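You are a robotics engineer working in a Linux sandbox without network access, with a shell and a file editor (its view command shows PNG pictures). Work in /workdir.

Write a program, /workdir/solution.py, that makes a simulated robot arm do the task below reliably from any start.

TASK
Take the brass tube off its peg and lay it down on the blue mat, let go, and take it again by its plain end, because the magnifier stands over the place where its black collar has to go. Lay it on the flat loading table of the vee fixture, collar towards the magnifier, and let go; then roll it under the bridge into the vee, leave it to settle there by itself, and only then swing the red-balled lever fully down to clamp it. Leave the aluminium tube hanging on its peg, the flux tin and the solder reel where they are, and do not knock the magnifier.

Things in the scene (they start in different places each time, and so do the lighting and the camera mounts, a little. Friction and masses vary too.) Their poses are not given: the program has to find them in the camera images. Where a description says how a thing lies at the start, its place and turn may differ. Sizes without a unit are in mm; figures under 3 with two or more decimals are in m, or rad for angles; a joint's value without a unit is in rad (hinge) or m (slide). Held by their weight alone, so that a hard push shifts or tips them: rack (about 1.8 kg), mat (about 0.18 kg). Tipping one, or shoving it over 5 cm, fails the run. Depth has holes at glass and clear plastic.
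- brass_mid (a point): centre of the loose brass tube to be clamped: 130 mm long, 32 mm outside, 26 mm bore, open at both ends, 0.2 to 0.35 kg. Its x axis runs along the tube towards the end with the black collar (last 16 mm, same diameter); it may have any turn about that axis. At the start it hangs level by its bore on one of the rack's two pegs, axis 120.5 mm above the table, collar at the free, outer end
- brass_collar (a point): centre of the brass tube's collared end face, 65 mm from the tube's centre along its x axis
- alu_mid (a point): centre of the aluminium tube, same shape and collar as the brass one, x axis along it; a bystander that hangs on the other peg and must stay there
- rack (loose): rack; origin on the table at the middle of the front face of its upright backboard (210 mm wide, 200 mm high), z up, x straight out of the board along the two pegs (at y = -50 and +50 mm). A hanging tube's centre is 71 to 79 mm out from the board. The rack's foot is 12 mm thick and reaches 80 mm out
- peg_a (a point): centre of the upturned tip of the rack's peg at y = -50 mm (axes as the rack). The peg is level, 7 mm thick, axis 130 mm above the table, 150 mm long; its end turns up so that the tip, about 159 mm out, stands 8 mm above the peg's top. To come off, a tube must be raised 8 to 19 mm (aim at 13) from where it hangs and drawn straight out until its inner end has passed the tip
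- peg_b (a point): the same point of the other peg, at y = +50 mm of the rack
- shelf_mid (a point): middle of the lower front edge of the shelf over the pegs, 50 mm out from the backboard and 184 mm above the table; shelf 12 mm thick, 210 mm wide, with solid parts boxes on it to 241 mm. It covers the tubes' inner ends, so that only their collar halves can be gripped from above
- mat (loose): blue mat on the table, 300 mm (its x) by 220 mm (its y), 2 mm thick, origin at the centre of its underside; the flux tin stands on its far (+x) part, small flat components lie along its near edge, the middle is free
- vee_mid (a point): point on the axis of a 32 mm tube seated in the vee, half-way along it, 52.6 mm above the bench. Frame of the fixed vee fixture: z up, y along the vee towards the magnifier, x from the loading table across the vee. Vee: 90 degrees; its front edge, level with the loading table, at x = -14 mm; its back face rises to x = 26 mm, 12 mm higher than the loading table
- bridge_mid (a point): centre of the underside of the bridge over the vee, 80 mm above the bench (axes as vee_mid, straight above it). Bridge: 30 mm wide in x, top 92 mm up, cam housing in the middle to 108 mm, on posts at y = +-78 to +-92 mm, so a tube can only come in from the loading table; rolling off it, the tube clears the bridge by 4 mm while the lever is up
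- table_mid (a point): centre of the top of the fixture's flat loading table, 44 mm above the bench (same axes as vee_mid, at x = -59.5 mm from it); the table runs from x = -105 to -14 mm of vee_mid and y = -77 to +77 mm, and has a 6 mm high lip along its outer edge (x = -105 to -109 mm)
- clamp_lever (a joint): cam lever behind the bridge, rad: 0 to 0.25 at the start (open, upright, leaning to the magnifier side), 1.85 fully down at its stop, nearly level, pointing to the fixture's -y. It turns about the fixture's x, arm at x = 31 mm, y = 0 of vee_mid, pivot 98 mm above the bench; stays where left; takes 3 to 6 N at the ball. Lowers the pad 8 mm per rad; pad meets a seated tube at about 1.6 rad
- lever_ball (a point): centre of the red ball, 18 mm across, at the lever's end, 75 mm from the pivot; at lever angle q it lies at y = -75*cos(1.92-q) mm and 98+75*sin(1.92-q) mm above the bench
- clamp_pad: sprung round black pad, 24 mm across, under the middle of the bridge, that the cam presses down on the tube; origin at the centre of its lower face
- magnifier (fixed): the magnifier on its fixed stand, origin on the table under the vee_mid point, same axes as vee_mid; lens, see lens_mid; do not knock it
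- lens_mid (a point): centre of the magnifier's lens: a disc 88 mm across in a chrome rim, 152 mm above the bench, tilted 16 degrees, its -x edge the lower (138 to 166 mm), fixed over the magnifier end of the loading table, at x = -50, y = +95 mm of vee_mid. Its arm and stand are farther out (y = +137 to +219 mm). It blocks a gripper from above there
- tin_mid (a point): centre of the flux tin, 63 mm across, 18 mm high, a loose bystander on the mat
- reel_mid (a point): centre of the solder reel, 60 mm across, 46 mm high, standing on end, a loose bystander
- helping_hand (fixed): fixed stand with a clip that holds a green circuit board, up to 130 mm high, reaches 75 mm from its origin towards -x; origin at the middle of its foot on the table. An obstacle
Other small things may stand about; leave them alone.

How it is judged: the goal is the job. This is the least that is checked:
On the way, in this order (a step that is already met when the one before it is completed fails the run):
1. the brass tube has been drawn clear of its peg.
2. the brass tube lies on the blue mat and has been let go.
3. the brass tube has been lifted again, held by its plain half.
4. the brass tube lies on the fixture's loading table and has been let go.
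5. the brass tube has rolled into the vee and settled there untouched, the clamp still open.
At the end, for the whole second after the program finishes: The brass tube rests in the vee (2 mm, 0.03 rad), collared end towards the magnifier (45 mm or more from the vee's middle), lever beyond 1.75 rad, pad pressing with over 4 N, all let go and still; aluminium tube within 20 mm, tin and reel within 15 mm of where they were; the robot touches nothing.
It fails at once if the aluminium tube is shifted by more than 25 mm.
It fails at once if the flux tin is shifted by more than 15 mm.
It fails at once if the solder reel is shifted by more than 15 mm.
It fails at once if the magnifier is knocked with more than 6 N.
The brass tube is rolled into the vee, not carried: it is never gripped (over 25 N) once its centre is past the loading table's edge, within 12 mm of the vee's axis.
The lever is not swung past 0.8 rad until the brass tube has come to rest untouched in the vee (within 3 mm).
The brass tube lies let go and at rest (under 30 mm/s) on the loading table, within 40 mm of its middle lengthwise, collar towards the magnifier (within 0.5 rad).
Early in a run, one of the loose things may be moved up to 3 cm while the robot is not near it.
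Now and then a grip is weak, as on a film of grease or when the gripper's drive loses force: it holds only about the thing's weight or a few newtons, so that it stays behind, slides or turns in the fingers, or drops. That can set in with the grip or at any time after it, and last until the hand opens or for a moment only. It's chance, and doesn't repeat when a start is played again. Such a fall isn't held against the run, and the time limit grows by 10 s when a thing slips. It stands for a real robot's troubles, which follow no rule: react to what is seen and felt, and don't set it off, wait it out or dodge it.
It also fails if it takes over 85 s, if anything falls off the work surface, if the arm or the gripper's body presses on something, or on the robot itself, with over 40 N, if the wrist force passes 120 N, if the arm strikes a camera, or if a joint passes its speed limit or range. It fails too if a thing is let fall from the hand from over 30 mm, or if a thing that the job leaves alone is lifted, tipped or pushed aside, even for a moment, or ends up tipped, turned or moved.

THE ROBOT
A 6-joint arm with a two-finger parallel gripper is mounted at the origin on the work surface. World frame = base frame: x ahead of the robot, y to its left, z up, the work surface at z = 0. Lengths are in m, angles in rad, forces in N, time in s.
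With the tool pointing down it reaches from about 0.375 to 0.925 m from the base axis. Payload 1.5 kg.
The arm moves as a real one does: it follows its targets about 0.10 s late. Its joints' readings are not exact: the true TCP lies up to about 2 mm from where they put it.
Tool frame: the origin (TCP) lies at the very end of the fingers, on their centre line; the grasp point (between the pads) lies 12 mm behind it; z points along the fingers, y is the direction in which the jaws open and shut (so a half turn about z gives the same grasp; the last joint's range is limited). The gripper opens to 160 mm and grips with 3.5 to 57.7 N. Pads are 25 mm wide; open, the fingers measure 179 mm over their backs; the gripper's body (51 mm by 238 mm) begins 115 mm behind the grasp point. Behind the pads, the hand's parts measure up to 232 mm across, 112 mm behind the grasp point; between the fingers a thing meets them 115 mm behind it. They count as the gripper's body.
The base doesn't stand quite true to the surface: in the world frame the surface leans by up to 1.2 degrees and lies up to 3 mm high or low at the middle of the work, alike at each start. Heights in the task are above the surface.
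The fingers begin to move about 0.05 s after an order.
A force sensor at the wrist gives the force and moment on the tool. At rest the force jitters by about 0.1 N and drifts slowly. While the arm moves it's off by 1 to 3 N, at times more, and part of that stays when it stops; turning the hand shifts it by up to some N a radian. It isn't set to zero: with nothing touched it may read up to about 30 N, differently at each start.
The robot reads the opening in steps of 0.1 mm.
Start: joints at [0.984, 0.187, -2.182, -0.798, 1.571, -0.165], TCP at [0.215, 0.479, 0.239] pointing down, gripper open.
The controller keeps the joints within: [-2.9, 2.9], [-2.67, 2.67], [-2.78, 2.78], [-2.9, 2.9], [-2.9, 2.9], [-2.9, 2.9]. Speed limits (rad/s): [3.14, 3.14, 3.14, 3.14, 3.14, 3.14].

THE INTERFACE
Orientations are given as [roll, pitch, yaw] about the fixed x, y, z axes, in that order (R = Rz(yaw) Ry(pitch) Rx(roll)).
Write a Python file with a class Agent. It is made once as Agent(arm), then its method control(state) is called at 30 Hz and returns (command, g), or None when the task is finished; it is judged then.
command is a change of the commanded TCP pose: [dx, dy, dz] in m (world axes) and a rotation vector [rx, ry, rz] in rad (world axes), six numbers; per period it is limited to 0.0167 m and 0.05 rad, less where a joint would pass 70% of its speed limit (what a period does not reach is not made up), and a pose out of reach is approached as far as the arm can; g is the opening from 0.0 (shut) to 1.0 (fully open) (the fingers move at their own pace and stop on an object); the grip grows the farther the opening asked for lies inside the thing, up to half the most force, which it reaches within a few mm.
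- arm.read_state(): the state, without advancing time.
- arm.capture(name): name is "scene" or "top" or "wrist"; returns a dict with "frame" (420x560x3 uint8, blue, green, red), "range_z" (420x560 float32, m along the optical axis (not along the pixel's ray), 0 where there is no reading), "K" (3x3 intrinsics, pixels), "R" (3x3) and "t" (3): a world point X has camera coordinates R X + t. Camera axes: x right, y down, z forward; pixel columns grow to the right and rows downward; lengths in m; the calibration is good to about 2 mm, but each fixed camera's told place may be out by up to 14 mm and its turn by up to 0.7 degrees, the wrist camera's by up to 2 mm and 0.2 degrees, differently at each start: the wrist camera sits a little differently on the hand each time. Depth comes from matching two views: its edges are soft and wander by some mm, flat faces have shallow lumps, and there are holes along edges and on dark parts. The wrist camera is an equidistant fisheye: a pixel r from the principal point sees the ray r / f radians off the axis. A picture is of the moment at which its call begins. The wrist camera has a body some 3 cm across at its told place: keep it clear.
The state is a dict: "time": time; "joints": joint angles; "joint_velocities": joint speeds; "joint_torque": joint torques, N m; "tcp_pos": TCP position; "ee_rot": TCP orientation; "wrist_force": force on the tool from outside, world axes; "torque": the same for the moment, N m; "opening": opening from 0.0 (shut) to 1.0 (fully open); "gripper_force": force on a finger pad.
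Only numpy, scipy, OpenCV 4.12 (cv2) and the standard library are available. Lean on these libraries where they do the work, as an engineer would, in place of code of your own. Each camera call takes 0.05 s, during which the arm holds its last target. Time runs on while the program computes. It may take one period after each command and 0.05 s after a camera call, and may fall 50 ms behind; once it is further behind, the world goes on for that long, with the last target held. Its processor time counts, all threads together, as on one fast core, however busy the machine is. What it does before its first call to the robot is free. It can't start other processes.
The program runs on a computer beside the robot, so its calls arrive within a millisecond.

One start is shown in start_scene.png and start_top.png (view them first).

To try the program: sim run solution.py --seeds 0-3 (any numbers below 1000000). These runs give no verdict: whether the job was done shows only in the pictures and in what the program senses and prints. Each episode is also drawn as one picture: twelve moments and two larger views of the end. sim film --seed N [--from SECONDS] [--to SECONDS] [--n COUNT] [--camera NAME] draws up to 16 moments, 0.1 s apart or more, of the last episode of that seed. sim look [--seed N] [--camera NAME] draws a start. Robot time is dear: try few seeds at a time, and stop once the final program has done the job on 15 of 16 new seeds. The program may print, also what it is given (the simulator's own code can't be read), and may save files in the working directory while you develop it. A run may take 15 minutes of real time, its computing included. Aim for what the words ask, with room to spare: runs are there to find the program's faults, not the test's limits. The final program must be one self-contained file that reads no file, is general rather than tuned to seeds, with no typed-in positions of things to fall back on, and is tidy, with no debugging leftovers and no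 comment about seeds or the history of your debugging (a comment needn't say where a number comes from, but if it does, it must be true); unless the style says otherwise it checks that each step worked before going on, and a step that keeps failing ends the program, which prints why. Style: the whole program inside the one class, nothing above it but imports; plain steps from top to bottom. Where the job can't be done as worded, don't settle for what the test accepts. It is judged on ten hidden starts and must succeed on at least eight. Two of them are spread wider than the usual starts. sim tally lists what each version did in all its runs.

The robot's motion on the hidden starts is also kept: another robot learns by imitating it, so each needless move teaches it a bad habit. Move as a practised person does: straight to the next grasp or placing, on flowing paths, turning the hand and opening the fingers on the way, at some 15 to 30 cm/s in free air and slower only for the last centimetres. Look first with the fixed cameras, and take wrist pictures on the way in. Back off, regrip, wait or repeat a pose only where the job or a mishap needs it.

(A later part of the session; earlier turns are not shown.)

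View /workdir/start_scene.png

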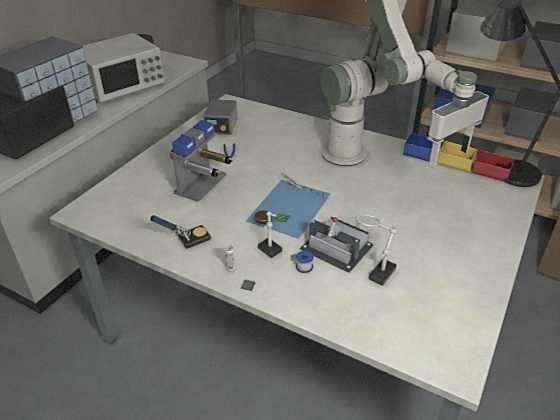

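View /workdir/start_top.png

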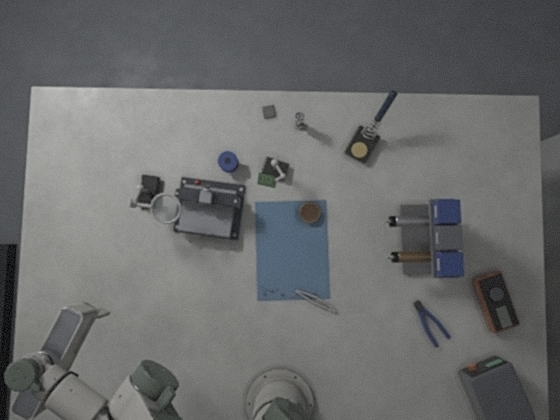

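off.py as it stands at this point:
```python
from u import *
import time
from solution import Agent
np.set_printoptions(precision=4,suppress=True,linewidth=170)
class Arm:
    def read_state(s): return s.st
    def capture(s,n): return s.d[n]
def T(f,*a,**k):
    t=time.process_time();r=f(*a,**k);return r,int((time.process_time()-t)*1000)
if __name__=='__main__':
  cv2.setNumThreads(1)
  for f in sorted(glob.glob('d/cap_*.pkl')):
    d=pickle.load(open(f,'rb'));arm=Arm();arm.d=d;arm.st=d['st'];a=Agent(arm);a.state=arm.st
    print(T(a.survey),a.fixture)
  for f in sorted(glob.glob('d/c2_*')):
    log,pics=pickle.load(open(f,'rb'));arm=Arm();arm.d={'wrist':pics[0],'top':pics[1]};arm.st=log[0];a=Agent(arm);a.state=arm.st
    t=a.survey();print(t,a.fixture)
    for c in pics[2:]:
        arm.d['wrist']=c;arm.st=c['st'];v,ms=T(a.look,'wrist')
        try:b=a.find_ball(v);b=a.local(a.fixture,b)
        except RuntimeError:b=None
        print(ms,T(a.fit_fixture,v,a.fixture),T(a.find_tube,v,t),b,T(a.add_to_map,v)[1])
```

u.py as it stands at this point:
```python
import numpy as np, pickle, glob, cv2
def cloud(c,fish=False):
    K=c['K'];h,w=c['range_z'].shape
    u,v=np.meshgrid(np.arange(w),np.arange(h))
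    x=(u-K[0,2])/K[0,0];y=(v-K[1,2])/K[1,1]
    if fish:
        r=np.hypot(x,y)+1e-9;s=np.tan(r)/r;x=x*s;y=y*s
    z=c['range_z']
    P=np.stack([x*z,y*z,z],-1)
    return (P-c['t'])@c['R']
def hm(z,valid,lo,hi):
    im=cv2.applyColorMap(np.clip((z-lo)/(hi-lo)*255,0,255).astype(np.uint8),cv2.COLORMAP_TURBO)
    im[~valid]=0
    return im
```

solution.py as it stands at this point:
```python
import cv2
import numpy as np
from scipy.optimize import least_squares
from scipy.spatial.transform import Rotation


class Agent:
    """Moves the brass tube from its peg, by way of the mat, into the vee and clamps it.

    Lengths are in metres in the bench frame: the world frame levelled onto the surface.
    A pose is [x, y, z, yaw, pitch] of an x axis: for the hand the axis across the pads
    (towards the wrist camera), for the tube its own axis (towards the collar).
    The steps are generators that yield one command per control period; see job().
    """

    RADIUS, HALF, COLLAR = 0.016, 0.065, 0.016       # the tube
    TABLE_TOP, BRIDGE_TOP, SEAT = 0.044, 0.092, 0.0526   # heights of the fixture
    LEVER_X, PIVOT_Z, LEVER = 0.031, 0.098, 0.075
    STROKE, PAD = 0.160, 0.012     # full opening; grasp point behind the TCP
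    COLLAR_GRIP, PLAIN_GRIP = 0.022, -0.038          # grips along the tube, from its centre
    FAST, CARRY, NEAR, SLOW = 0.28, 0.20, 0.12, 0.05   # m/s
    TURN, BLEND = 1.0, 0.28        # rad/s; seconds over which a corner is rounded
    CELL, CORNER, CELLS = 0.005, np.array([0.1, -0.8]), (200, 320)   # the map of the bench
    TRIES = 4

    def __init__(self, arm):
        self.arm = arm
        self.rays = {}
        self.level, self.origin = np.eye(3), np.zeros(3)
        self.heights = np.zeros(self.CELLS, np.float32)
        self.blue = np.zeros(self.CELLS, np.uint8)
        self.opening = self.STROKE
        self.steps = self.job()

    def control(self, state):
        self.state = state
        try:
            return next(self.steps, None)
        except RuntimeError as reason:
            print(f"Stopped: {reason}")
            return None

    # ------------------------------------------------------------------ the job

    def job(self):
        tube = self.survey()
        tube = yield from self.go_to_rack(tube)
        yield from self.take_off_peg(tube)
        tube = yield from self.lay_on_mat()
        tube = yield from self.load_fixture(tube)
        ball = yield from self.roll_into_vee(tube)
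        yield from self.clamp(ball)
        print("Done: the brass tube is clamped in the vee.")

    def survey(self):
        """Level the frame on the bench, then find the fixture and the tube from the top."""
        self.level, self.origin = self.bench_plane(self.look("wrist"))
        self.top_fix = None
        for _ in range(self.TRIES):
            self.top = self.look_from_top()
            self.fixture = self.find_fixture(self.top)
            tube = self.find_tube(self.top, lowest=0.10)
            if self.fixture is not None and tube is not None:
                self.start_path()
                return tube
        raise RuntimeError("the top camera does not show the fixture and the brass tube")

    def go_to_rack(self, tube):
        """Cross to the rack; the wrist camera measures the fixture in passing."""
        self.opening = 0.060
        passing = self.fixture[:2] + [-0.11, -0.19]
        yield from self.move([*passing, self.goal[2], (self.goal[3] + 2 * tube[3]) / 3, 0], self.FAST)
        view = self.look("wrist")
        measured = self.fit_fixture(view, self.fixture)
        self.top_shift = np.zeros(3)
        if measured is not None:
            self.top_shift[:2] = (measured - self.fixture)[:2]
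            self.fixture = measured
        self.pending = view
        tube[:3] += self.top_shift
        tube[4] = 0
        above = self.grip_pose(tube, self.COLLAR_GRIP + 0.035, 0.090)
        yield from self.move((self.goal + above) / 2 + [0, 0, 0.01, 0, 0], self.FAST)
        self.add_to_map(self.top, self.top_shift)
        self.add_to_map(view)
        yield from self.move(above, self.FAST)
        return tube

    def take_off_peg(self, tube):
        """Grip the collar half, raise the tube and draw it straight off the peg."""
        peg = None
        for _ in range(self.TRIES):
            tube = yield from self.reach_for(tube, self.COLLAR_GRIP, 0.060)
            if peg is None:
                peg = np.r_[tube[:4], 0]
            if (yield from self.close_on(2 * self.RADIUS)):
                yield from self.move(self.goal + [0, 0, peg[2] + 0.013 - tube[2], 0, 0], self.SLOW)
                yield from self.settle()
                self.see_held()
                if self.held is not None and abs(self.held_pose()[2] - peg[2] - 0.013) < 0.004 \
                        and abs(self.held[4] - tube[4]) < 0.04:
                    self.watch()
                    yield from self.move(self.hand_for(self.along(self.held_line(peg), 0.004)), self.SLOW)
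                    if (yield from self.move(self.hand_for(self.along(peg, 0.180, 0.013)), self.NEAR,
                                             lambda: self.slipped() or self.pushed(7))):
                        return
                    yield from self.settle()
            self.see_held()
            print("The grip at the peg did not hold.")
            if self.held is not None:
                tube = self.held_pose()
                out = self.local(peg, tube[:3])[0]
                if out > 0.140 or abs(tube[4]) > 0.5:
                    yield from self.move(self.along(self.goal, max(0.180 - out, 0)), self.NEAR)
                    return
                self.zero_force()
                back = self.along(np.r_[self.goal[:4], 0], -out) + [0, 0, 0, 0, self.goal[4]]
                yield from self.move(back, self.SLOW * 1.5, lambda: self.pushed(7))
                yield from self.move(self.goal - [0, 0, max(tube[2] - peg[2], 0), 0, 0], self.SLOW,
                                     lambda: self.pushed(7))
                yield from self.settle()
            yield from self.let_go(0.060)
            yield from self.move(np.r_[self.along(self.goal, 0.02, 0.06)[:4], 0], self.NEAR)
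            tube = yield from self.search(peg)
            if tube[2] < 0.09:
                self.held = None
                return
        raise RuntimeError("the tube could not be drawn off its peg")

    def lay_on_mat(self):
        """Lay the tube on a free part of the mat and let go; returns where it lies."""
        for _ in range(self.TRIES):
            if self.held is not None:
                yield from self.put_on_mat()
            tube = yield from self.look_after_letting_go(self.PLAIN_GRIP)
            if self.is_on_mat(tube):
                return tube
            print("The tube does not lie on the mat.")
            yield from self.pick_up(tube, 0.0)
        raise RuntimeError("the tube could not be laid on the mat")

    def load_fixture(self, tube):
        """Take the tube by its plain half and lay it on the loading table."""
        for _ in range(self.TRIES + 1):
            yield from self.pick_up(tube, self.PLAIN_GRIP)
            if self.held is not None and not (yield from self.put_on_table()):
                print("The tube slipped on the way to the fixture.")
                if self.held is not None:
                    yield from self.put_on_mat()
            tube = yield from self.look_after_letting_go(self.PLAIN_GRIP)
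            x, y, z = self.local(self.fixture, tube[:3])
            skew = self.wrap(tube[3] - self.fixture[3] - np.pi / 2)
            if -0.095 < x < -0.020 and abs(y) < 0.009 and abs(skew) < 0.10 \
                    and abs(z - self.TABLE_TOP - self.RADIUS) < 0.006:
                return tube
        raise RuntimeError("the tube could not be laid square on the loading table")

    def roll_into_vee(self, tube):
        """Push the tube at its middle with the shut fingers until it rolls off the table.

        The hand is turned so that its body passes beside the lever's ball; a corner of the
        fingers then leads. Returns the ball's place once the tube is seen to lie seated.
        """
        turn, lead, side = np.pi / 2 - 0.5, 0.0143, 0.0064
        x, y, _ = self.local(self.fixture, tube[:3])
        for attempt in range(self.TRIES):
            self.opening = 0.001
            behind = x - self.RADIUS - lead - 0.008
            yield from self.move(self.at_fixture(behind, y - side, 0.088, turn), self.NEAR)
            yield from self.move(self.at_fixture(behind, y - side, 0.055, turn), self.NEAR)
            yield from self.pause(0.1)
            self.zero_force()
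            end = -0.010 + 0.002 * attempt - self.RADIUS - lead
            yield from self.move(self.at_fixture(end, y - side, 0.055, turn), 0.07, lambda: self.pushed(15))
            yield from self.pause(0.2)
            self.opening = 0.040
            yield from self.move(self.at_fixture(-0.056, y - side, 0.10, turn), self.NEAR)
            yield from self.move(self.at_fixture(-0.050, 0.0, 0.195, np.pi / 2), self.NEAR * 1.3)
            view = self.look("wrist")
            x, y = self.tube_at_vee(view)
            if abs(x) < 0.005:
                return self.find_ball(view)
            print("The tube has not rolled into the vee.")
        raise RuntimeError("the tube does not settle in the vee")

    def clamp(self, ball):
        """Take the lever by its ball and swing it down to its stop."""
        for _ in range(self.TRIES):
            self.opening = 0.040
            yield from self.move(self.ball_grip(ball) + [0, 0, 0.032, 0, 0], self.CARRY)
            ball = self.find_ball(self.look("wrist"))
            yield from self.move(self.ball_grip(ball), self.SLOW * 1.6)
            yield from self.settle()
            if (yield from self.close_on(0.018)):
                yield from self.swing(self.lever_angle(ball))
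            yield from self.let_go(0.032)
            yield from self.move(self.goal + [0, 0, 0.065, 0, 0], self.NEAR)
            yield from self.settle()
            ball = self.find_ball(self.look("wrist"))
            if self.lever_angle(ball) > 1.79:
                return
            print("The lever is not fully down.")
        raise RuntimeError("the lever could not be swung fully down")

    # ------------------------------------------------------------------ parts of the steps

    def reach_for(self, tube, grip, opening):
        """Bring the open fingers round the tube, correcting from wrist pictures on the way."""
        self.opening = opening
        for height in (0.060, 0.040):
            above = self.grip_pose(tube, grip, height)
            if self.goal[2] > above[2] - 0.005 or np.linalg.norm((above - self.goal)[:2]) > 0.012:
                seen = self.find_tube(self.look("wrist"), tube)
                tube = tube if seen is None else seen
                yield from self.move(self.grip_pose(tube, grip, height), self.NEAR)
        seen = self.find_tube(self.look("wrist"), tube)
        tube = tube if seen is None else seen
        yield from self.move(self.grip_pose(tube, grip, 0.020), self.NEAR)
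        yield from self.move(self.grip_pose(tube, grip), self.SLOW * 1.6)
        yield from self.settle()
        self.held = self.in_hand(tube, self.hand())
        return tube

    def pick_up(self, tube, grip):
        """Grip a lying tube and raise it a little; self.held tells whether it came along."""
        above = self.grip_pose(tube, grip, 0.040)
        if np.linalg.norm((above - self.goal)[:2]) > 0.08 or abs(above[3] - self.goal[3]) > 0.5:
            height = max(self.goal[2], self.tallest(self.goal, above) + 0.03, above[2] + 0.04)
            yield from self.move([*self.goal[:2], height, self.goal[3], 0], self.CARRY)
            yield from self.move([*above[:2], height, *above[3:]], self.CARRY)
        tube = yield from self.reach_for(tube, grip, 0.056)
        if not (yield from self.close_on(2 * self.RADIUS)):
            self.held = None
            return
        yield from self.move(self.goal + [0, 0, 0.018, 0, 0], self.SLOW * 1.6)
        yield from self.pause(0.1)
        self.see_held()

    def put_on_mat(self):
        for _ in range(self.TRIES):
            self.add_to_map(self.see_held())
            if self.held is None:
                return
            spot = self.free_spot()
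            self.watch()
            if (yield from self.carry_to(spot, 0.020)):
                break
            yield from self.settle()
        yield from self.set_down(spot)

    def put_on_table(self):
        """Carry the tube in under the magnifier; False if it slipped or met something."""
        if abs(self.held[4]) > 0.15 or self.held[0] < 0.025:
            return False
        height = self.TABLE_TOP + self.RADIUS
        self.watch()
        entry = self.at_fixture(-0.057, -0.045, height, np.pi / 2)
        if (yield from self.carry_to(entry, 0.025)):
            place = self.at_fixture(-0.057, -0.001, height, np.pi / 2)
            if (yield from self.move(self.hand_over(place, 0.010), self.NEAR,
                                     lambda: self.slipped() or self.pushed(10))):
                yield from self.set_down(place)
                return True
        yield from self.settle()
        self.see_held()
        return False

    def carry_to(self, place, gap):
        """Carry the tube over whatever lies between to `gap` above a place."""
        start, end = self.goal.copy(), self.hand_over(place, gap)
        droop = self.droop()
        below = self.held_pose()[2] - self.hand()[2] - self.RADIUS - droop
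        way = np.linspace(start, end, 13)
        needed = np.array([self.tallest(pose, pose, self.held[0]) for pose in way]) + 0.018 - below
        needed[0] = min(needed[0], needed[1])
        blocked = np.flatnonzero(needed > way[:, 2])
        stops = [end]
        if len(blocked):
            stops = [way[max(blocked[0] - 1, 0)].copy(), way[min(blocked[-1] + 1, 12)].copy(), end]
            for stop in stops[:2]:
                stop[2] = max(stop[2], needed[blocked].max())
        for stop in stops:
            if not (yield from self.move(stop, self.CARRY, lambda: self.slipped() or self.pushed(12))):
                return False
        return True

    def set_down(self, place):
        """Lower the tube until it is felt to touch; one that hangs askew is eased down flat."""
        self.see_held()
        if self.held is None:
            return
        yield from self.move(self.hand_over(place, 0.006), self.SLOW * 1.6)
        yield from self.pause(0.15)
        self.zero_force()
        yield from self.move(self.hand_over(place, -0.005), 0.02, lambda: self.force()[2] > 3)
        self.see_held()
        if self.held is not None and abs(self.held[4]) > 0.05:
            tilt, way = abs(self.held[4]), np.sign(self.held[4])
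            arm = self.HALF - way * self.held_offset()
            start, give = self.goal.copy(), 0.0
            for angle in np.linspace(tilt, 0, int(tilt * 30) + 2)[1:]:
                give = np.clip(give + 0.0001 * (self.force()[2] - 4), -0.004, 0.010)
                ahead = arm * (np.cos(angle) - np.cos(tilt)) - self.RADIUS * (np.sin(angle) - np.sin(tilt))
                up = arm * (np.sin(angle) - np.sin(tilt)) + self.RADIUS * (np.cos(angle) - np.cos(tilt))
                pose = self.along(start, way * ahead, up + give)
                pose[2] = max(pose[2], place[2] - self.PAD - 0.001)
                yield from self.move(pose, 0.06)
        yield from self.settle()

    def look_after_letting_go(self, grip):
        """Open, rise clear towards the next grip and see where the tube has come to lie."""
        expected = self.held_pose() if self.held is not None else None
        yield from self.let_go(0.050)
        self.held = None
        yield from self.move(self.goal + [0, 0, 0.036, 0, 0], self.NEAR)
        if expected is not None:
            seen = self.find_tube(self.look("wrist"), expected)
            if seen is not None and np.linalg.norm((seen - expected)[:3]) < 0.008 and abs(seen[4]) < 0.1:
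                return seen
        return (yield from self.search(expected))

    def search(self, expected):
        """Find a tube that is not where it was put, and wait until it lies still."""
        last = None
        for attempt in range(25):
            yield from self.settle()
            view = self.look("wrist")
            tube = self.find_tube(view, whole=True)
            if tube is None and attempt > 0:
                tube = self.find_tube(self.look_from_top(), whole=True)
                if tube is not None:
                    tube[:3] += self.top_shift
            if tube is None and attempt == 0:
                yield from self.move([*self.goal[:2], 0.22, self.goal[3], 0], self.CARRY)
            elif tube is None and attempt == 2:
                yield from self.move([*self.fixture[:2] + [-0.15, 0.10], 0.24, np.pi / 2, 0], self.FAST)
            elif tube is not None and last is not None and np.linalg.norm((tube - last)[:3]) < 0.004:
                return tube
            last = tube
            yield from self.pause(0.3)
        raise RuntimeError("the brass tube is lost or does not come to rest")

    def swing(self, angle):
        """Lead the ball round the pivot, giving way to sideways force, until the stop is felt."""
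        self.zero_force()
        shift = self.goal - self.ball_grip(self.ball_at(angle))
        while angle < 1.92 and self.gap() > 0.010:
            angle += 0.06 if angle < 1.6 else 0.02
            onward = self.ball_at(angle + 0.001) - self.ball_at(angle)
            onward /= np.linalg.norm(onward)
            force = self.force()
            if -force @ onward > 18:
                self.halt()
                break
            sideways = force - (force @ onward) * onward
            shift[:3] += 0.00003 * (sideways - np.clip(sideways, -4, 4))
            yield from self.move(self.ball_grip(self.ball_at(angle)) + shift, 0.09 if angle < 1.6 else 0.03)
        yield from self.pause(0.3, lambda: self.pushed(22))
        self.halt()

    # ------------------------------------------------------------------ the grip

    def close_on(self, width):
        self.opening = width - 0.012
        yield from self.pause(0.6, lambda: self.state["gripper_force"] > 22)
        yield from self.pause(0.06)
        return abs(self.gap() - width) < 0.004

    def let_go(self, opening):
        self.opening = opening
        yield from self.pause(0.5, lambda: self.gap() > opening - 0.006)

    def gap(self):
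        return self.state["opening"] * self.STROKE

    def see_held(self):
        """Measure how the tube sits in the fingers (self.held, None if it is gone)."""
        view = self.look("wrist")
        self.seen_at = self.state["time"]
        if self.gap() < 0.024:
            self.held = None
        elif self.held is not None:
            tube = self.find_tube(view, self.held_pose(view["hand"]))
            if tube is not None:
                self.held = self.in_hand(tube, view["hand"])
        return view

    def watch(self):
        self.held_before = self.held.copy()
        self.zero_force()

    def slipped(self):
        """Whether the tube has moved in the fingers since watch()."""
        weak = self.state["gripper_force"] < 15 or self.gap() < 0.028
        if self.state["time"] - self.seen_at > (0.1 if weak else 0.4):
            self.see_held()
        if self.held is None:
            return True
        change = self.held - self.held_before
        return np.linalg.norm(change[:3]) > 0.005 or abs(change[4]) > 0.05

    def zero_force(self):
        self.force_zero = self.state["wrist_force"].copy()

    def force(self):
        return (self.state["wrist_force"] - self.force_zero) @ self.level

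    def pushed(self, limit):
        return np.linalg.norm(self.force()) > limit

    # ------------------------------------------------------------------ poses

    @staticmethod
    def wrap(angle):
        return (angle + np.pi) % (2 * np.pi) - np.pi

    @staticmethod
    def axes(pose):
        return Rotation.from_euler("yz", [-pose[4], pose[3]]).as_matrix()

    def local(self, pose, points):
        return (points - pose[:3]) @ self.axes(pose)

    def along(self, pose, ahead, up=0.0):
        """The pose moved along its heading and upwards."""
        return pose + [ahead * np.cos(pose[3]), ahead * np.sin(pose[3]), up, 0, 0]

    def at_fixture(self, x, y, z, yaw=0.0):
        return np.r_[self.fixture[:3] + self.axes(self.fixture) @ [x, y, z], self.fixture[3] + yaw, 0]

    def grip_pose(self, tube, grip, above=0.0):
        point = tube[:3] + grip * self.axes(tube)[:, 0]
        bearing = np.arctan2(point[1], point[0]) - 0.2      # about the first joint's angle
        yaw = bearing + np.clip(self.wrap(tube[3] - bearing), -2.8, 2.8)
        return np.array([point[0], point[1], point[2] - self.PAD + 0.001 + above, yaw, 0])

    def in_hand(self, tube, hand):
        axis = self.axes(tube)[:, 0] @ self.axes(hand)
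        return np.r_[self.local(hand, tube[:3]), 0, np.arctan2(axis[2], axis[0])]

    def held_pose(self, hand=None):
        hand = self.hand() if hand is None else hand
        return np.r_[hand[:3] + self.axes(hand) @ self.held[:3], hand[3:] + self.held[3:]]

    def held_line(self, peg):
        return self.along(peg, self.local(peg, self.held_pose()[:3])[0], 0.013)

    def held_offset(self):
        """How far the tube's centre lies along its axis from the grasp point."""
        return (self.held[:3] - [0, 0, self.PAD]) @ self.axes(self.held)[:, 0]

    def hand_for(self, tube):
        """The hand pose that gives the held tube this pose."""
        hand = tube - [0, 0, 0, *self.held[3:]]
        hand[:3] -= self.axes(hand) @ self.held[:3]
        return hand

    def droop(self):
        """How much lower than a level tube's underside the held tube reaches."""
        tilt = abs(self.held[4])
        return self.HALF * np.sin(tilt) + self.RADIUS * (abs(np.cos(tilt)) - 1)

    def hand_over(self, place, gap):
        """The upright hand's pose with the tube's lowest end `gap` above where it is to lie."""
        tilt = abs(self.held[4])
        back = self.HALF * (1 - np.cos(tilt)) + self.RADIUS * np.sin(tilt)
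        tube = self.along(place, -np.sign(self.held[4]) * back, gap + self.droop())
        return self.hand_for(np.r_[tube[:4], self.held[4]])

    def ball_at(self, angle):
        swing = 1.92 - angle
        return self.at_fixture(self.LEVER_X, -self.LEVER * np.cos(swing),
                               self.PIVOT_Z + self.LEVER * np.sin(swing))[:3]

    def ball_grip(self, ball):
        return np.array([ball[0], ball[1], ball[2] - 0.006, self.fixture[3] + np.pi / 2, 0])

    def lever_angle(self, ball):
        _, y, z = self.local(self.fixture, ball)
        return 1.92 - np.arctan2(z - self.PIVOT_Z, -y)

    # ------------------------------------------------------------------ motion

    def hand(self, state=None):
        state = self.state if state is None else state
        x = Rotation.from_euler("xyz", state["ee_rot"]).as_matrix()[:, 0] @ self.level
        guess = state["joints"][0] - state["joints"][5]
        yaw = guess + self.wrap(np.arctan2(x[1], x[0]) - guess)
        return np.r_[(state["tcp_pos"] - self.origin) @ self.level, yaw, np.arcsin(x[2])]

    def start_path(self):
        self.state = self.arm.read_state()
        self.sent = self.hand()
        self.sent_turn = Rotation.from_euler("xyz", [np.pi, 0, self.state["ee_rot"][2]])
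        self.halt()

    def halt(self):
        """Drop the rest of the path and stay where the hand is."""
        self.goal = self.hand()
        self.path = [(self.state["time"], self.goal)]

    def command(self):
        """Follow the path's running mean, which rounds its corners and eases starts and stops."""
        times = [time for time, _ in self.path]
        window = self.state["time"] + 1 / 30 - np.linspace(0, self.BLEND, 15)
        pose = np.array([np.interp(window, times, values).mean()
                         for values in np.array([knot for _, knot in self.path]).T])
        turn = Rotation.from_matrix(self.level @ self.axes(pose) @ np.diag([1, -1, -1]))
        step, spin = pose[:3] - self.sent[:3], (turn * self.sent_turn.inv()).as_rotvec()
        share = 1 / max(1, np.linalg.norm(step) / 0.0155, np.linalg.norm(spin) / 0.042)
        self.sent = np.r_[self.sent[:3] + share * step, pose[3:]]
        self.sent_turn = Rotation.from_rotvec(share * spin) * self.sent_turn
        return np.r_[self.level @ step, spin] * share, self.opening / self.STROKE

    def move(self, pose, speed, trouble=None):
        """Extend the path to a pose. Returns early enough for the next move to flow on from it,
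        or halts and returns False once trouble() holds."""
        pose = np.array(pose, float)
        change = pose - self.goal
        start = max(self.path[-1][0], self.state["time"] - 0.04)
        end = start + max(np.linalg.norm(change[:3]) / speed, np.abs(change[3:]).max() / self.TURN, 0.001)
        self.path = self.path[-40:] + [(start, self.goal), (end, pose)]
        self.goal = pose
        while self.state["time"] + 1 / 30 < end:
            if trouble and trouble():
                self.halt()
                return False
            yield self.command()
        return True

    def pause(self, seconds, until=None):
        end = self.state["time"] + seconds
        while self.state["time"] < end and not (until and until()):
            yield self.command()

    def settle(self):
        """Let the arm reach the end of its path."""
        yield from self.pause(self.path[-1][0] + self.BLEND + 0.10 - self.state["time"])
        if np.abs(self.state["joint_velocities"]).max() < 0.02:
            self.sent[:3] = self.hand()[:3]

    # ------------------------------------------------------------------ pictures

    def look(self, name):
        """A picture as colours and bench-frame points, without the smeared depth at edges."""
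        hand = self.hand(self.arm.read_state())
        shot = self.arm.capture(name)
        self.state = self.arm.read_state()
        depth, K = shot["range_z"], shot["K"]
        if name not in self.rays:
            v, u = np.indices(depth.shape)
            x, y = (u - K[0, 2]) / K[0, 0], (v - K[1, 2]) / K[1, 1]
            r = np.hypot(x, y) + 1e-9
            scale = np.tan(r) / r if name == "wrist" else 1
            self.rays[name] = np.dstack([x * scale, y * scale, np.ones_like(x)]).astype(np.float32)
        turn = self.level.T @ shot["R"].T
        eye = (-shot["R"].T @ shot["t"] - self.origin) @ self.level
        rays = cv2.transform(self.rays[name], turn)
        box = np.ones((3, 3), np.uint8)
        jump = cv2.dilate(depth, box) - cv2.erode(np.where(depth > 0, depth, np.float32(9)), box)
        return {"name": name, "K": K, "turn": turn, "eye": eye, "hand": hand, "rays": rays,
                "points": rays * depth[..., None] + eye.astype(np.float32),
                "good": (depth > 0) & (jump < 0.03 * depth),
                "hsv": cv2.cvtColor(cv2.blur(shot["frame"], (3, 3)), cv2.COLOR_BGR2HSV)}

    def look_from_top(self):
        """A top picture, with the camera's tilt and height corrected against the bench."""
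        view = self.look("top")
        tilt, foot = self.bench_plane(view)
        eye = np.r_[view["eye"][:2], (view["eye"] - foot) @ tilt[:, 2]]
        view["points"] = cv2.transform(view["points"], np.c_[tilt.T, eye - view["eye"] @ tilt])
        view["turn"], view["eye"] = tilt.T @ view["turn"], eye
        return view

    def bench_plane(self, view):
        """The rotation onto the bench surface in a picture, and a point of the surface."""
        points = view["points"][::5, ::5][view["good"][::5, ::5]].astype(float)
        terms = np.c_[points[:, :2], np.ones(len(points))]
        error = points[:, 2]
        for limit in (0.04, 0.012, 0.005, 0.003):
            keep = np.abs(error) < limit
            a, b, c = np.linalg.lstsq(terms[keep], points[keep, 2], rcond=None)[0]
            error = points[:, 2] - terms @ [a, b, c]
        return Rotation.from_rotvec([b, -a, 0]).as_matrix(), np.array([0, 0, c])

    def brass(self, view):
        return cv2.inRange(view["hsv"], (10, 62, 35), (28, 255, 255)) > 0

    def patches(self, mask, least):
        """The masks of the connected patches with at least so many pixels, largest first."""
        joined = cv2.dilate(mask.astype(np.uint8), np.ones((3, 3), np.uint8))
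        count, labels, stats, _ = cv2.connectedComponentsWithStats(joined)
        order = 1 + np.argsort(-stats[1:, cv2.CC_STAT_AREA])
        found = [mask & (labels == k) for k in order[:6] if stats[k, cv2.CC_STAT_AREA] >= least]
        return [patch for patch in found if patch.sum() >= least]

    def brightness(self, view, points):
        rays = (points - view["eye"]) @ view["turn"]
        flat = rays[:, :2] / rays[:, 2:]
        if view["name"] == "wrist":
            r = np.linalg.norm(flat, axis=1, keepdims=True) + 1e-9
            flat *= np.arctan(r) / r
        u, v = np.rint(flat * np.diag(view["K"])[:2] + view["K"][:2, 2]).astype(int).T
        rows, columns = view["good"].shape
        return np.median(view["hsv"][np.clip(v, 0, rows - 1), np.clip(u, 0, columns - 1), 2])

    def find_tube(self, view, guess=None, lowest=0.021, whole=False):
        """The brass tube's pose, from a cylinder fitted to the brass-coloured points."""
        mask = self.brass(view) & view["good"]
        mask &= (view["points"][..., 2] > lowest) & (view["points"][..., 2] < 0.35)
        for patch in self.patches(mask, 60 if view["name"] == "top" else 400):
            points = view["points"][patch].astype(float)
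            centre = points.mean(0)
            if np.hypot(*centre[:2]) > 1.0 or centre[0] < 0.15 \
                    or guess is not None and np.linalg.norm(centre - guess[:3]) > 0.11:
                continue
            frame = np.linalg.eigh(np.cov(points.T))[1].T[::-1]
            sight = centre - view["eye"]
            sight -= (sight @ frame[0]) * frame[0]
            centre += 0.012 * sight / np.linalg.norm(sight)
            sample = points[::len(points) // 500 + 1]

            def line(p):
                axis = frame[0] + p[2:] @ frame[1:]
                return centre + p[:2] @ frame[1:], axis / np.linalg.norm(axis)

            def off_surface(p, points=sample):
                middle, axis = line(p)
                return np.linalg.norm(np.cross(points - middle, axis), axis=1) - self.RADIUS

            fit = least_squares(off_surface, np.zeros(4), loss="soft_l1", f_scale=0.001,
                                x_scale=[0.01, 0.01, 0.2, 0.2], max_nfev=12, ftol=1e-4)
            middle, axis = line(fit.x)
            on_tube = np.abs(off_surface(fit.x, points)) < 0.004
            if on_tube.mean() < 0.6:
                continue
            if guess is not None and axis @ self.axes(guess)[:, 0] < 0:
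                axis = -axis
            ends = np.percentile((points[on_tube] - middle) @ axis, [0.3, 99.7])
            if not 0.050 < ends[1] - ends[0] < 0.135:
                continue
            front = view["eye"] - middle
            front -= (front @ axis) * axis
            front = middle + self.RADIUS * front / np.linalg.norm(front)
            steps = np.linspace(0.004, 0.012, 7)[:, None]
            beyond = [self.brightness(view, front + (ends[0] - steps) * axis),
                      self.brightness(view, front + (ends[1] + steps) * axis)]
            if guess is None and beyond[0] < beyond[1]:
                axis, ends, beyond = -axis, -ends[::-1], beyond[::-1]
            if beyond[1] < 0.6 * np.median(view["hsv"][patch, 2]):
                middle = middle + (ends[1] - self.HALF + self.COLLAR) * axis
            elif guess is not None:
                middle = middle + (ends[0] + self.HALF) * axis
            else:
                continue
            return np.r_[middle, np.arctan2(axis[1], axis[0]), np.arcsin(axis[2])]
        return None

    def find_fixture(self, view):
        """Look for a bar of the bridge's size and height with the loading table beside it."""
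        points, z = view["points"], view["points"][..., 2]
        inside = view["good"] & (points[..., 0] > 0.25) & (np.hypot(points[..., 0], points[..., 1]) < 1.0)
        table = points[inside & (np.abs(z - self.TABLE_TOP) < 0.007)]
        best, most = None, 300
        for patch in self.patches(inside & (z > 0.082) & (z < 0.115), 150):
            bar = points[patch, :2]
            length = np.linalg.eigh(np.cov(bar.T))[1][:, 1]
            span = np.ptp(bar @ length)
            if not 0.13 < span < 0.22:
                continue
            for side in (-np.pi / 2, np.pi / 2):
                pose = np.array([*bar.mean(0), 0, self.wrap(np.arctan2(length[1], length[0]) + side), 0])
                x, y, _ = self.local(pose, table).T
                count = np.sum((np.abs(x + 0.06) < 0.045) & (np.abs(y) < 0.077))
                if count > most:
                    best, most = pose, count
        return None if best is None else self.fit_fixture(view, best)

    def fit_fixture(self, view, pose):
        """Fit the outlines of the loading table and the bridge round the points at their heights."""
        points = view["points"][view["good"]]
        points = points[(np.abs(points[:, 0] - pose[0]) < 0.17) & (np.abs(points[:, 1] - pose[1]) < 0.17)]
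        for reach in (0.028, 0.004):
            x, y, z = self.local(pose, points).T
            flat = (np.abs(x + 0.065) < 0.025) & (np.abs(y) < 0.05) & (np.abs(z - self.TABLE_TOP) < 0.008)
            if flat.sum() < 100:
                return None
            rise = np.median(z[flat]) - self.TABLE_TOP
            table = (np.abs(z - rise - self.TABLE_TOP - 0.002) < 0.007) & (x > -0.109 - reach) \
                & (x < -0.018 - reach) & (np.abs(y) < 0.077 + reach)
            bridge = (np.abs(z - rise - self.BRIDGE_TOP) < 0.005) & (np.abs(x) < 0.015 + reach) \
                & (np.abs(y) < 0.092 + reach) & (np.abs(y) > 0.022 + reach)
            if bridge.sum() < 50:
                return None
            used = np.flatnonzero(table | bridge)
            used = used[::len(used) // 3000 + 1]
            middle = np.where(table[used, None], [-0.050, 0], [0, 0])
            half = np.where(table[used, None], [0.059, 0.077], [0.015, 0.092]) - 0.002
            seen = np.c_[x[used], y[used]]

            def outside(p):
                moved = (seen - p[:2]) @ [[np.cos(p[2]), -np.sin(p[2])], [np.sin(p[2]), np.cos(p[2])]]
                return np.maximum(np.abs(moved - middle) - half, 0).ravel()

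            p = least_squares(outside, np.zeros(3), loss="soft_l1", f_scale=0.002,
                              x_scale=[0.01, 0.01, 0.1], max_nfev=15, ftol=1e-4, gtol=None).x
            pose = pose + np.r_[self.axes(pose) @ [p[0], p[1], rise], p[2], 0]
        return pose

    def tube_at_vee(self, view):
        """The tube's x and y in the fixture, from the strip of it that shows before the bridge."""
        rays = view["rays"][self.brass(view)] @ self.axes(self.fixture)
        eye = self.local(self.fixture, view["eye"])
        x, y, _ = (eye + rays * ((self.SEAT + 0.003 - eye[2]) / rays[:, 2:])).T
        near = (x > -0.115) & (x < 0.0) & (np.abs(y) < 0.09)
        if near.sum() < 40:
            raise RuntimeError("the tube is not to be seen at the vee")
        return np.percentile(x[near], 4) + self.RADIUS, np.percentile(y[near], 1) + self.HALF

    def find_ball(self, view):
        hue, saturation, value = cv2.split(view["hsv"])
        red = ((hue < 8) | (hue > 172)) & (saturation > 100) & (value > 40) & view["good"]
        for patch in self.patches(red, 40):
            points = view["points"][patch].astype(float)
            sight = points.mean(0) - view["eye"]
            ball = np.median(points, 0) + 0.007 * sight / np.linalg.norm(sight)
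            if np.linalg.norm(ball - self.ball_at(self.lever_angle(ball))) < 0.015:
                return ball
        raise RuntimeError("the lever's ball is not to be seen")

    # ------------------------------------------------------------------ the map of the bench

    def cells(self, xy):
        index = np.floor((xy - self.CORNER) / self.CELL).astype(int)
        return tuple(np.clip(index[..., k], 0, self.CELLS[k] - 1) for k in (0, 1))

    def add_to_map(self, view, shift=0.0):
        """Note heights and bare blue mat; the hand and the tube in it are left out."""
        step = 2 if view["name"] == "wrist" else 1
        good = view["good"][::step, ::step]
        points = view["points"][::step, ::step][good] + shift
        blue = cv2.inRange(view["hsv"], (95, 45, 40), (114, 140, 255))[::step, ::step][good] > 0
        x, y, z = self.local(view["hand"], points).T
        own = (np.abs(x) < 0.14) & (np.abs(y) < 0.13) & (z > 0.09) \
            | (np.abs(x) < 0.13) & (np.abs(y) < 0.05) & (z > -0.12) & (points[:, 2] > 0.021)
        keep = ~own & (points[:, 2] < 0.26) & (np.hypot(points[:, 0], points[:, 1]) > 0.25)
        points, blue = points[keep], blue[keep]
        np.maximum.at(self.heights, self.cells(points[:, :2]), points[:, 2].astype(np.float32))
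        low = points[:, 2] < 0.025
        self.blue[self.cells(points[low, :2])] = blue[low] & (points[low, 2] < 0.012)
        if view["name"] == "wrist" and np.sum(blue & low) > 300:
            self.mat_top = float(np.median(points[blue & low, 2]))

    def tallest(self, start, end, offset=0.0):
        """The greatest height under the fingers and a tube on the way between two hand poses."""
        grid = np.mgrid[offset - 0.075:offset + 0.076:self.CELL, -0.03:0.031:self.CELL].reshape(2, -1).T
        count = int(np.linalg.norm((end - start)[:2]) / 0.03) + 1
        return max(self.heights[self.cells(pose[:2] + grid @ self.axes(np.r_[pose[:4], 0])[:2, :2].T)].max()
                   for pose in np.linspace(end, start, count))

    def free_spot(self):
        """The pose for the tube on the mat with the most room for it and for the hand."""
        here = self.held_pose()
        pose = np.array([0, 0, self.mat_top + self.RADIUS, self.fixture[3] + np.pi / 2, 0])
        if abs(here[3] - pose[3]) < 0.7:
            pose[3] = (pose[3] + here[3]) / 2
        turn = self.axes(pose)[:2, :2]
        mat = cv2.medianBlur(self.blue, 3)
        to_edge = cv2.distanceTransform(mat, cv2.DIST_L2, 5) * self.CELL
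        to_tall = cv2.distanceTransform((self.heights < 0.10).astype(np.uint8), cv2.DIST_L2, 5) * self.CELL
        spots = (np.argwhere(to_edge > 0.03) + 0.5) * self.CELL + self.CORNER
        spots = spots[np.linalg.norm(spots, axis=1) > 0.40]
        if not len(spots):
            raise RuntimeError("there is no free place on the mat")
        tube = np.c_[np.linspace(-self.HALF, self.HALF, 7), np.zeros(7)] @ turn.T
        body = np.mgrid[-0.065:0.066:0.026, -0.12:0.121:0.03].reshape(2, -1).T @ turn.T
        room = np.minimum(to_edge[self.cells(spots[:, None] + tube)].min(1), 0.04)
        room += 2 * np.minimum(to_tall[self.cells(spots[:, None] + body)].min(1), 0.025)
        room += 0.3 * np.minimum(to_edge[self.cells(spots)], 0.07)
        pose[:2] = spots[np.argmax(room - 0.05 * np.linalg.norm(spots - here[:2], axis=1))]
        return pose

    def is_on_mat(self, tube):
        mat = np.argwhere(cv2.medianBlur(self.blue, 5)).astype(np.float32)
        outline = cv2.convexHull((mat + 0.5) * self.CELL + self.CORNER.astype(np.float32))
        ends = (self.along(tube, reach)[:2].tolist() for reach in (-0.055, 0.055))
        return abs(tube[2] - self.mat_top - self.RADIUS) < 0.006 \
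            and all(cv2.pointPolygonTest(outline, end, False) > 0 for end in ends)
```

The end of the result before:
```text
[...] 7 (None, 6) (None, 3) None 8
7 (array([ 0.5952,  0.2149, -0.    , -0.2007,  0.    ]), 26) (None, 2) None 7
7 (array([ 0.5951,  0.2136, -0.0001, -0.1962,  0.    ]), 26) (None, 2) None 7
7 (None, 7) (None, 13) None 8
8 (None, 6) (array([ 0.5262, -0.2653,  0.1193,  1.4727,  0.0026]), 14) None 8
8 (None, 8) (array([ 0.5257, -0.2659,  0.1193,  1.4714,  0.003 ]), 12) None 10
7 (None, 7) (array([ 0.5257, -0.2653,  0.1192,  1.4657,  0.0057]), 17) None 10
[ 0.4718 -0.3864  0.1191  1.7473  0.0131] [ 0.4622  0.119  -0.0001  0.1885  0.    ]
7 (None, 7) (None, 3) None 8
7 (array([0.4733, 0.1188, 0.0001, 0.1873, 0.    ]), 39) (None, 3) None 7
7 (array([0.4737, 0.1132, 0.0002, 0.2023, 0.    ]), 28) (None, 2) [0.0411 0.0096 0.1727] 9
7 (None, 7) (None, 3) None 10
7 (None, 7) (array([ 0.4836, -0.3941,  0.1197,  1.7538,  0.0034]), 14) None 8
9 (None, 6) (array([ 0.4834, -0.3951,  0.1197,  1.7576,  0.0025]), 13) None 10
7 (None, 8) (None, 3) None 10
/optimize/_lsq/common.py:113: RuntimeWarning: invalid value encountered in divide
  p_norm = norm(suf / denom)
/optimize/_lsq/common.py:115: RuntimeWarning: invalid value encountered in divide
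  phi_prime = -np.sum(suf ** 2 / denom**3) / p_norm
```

```bash
cd /workdir; cat > ov.py <<'E'
from off import *
def overlay(a,v,pose,S=2200):
    P=v['points'][v['good']];L=a.local(pose,P);k=(abs(L[:,0]+.04)<.1)&(abs(L[:,1])<.12)&(L[:,2]<.12)&(L[:,2]>.02);L=L[k];L=L[np.argsort(L[:,2])]
    im=np.zeros((440,530,3),np.uint8);f=lambda x,y:(int((.12-y)*S),int((.06-x)*S))
    for (x,y,z),c in zip(L,hm(L[:,2:],np.ones((len(L),1),bool),.02,.12)[:,0]): cv2.circle(im,f(x,y),1,c.tolist(),-1)
    cv2.rectangle(im,f(-.109,-.077),f(-.014,.077),(255,255,255));cv2.rectangle(im,f(-.015,-.092),f(.015,.092),(255,255,255))
    return im
if __name__=='__main__':
  rows=[]
  for f in sorted(glob.glob('d/c2_*')):
    log,pics=pickle.load(open(f,'rb'));arm=Arm();arm.d={'wrist':pics[0],'top':pics[1]};arm.st=log[0];a=Agent(arm);a.state=arm.st
    t=a.survey();r=[overlay(a,a.top,a.fixture)]
    for c in pics[3:5]:
        arm.d['wrist']=c;arm.st=c['st'];v=a.look('wrist');p=a.fit_fixture(v,a.fixture);r.append(overlay(a,v,p))
    rows.append(np.hstack(r))
  cv2.imwrite('pics/m.png',np.vstack(rows))
E
python3 ov.py
```

View /workdir/pics/m.png

```text
scipy/optimize/_lsq/common.py:113: RuntimeWarning: invalid value encountered in divide
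  p_norm = norm(suf / denom)
scipy/optimize/_lsq/common.py:115: RuntimeWarning: invalid value encountered in divide
  phi_prime = -np.sum(suf ** 2 / denom**3) / p_norm
```

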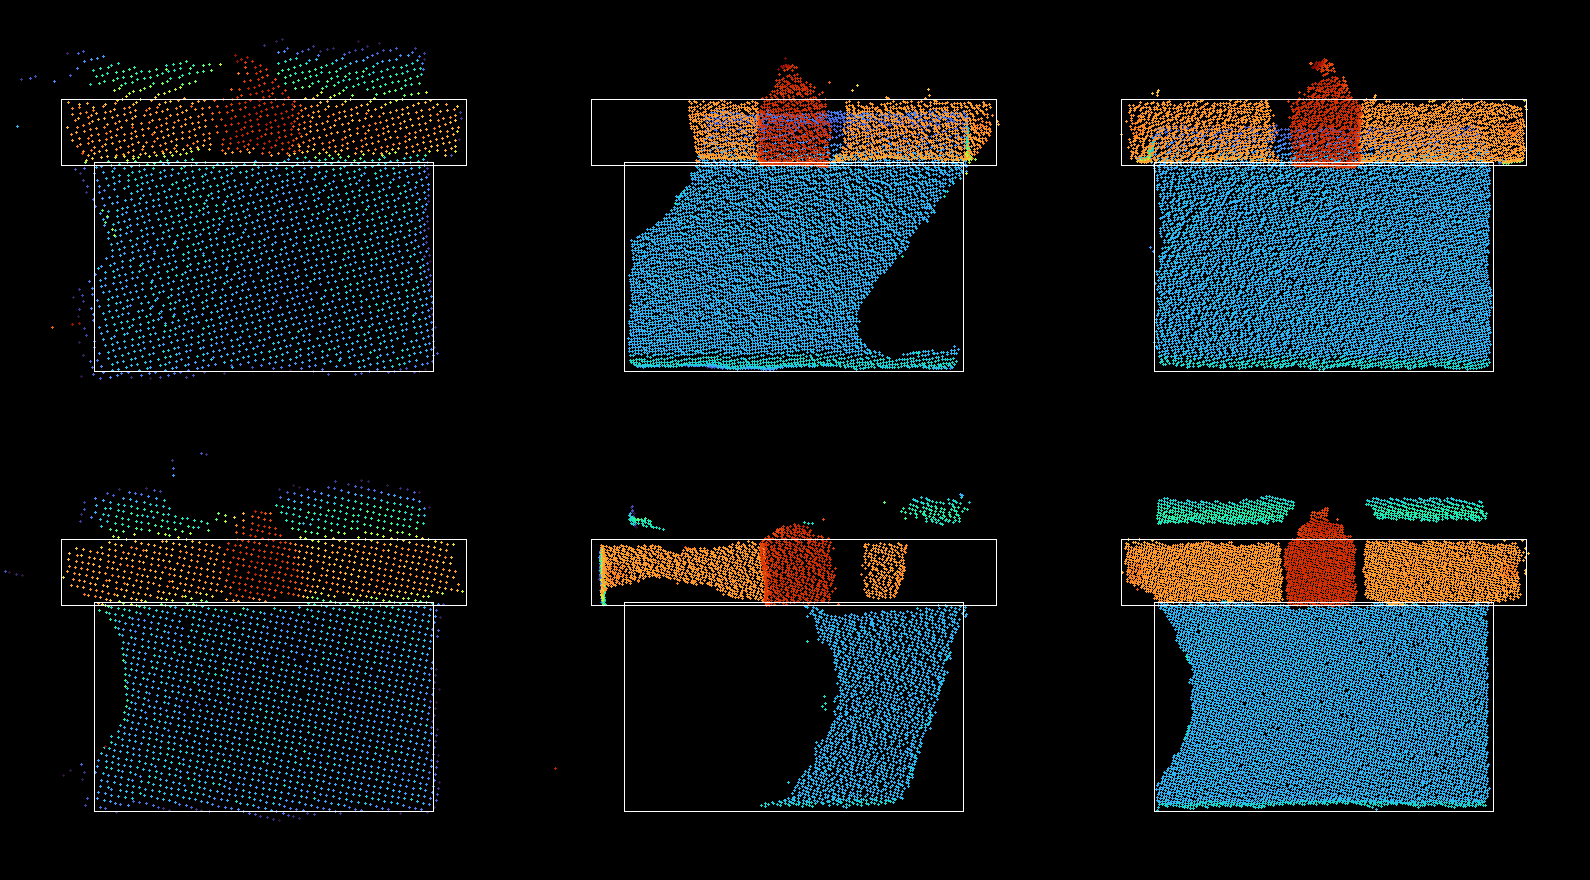

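```bash
cd /workdir; sed -i 's/\[0.015, 0.092\]) - 0.002/[0.015, 0.092]) - 0.003/; /self.top_fix = None/d; /self.pending = view/d' solution.py
cat > devtail.py <<'E'

import pickle, time as _t, sys, traceback, inspect
np.set_printoptions(precision=4,suppress=True,linewidth=170)
Base=Agent
class Spy:
    def __init__(s,arm,own): s.arm=arm;s.own=own
    def read_state(s): return s.arm.read_state()
    def capture(s,n):
        st=s.arm.read_state();c=s.arm.capture(n);s.own.pics.append((n,st,c));return c
class Agent(Base):
    FAULT=None
    def __init__(s,arm):
        s.pics=[];s.log=[];s.ev=[];s.marks={};Base.__init__(s,Spy(arm,s))
    def where(s):
        g=s.steps;n=[]
        while g is not None and hasattr(g,'gi_code'): n.append(g.gi_code.co_name);g=g.gi_yieldfrom
        return n[1:]
    def control(s,st):
        try: r=Base.control(s,st)
        except Exception: print(traceback.format_exc());r=None
        w=s.where()
        for n in w: s.marks.setdefault(n,st['time'])
        if r is not None and s.FAULT: r=s.inject(r,st,w)
        s.log.append(dict(st,w='/'.join(w),cmd=r,goal=getattr(s,'goal',None),sent=getattr(s,'sent',np.zeros(5)).copy()))
        if r is None or st['time']>83:
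            n='/workdir/d/run_%d.pkl'%(_t.time()*1000%1e9)
            pickle.dump(dict(log=s.log,pics=s.pics,ev=s.ev,level=s.level,origin=s.origin,fixture=s.fixture,heights=s.heights,blue=s.blue),open(n,'wb'))
            print(n,'fix',s.fixture,' '.join('%s %.1f'%(k,v) for k,v in s.marks.items() if k in('take_off_peg','lay_on_mat','load_fixture','roll_into_vee','clamp')))
            return None
        return r
def _spy(name):
    f=getattr(Base,name)
    def g(s,*a,**k):
        r=f(s,*a,**k);x=r
        if name=='see_held': x=s.held
        if name=='find_ball': x=(s.local(s.fixture,r),s.lever_angle(r))
        s.ev.append((s.state['time'],len(s.pics)-1,name,x if name!='halt' else s.goal,'/'.join(fr.function for fr in [] )));return r
    setattr(Agent,name,g)
for _n in('find_tube','see_held','fit_fixture','find_ball','tube_at_vee','free_spot','halt'): _spy(_n)
E
cat > go.sh <<'E'
cat solution.py devtail.py $2 > dev.py; sim run dev.py --seeds $1
E
cat > show.py <<'E'
import sys
from u import *
np.set_printoptions(precision=4,suppress=True,linewidth=190)
f=sorted(glob.glob('d/run_*%s*.pkl'%(sys.argv[2] if len(sys.argv)>2 else '')))[-1];d=pickle.load(open(f,'rb'))
m=sys.argv[1]
if m=='ev':
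    for e in d['ev']: print('%.2f'%e[0],e[1],e[2],e[3])
if m=='log':
    a,b,k=float(sys.argv[3]),float(sys.argv[4]),int(sys.argv[5]);f0=d['log'][0]['wrist_force']
    for l in d['log'][::k]:
        if a<=l['time']<=b:
            p=(l['tcp_pos']-d['origin'])@d['level']
            print('%.2f'%l['time'],np.round(p*1000,1),np.round((l['sent'][:3]-p)*1000,1),np.round(l['wrist_force']-f0,1),np.round(l['torque'],2),'%.1f %.0f'%(l['opening']*160,l['gripper_force']),l['w'][-40:])
if m=='pic':
    ix=[int(i) for i in sys.argv[3].split(',')];ims=[]
    for i in ix:
        im=d['pics'][i][2]['frame'].copy();cv2.putText(im,'%d %.2f'%(i,d['pics'][i][1]['time']),(5,410),0,.7,(0,255,255),2);ims.append(im)
    while len(ims)%3: ims.append(ims[0]*0)
    cv2.imwrite('pics/m.png',np.vstack([np.hstack(ims[i:i+3]) for i in range(0,len(ims),3)]))
E
sh go.sh 1; python3 show.py ev
```

```text
seed 1: ran (28.12 s, 0.09 s of it while the program computed)
  peaks (forces smoothed over 0.04 s; joint_speed as a share of its limit): {'wrist_N': 17.72, 'joint_speed': 0.34}
  printed:
    The grip at the peg did not hold.
    The grip at the peg did not hold.
    The grip at the peg did not hold.
    The grip at the peg did not hold.
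    Stopped: the tube could not be drawn off its peg
    /workdir/d/run_217883234.pkl fix [ 0.4715  0.1146 -0.0001  0.2054  0.    ] take_off_peg 3.1
seed 1 drawn, picture: /workdir/pics/film_15_1.png
1 run
0.10 1 fit_fixture [ 0.4625  0.1182 -0.0002  0.1869  0.    ]
0.10 1 find_tube [ 0.4811 -0.3897  0.1192  1.7369  0.    ]
0.10 1 halt [ 0.2154  0.4772  0.2412  1.1489 -0.0065]
2.15 2 fit_fixture [ 0.4715  0.1146 -0.0001  0.2054  0.    ]
3.20 3 find_tube None
3.58 4 find_tube [ 0.4837 -0.3954  0.1197  1.755   0.003 ]
3.73 5 find_tube [ 0.4837 -0.3956  0.1196  1.753   0.0028]
5.52 6 find_tube [ 0.4757 -0.3616  0.1326  1.7674  0.0067]
5.52 6 see_held [0.0129 0.0015 0.0109 0.     0.007 ]
6.00 7 find_tube [ 0.473  -0.338   0.1322  1.7649  0.001 ]
6.00 7 see_held [0.013  0.0015 0.011  0.     0.0072]
6.45 8 find_tube [ 0.4707 -0.3203  0.1329  1.7663 -0.0001]
6.45 8 see_held [-0.0227  0.001   0.0107  0.      0.0078]
6.45 8 halt [ 0.4665 -0.292   0.1219  1.7537 -0.0074]
6.90 9 find_tube [ 0.4704 -0.3149  0.1333  1.7661 -0.0037]
6.90 9 see_held [-0.0227  0.0011  0.0107  0.      0.0055]
9.82 10 find_tube [ 0.4834 -0.3946  0.1196  1.7654  0.001 ]
10.20 11 find_tube [ 0.4834 -0.3946  0.1196  1.7664  0.0005]
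10.25 12 find_tube [ 0.4834 -0.3946  0.1196  1.7686  0.0036]
10.40 13 find_tube [ 0.4834 -0.3946  0.1196  1.7644  0.0043]
10.58 14 find_tube [ 0.4833 -0.3947  0.1197  1.7686  0.002 ]
12.33 15 find_tube [ 0.4756 -0.3633  0.1329  1.7716  0.094 ]
12.33 15 see_held [0.01   0.0014 0.0111 0.     0.0943]
12.38 16 find_tube [ 0.4756 -0.3631  0.1326  1.769   0.0926]
12.38 16 see_held [0.01   0.0013 0.0111 0.     0.0922]
14.63 17 find_tube [ 0.4866 -0.43    0.1196  1.8546  0.0021]
15.02 18 find_tube [ 0.4875 -0.4298  0.1196  1.8517  0.0009]
15.07 19 find_tube [ 0.4874 -0.4297  0.1196  1.8506  0.0007]
15.25 20 find_tube [ 0.4868 -0.4298  0.1196  1.8476  0.0021]
15.40 21 find_tube [ 0.487  -0.4301  0.1196  1.8493  0.0034]
17.18 22 find_tube [ 0.4759 -0.3961  0.1325  1.8585  0.007 ]
17.18 22 see_held [0.0134 0.0015 0.0109 0.     0.0074]
17.63 23 find_tube [ 0.4809 -0.3836  0.1321  1.7723  0.0009]
17.63 23 see_held [0.0129 0.0015 0.0108 0.     0.007 ]
18.08 24 find_tube [ 0.479  -0.3666  0.1329  1.7613 -0.0017]
18.08 24 see_held [-0.023   0.0012  0.0106  0.      0.0065]
18.08 24 halt [ 0.4749 -0.3379  0.122   1.7534 -0.0078]
18.53 25 find_tube [ 0.4787 -0.361   0.1333  1.7621 -0.0006]
18.53 25 see_held [-0.0229  0.0012  0.0106  0.      0.0088]
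20.82 26 find_tube [ 0.4871 -0.3997  0.1236  1.7727  0.064 ]
21.17 27 find_tube [ 0.4872 -0.3997  0.1235  1.7779  0.0653]
21.22 28 find_tube [ 0.4871 -0.3998  0.1235  1.7757  0.0657]
21.43 29 find_tube [ 0.487  -0.4     0.1236  1.7746  0.0638]
21.58 30 find_tube [ 0.487  -0.4004  0.1236  1.7753  0.0623]
23.30 31 find_tube [ 0.4789 -0.3681  0.1344  1.7838  0.0685]
23.30 31 see_held [0.0112 0.0014 0.0113 0.     0.069 ]
23.78 32 find_tube [ 0.4804 -0.3761  0.1311  1.7632  0.0028]
23.78 32 see_held [-0.0224  0.0011  0.0091  0.      0.0672]
23.78 32 halt [ 0.4765 -0.349   0.121   1.754  -0.066 ]
24.23 33 find_tube [ 0.4803 -0.3713  0.1322  1.7658  0.0013]
24.23 33 see_held [-0.0224  0.0011  0.0091  0.      0.0695]
26.35 34 find_tube [ 0.487  -0.3995  0.1235  1.7737  0.0662]
26.73 35 find_tube [ 0.4871 -0.3994  0.1235  1.774   0.0663]
```

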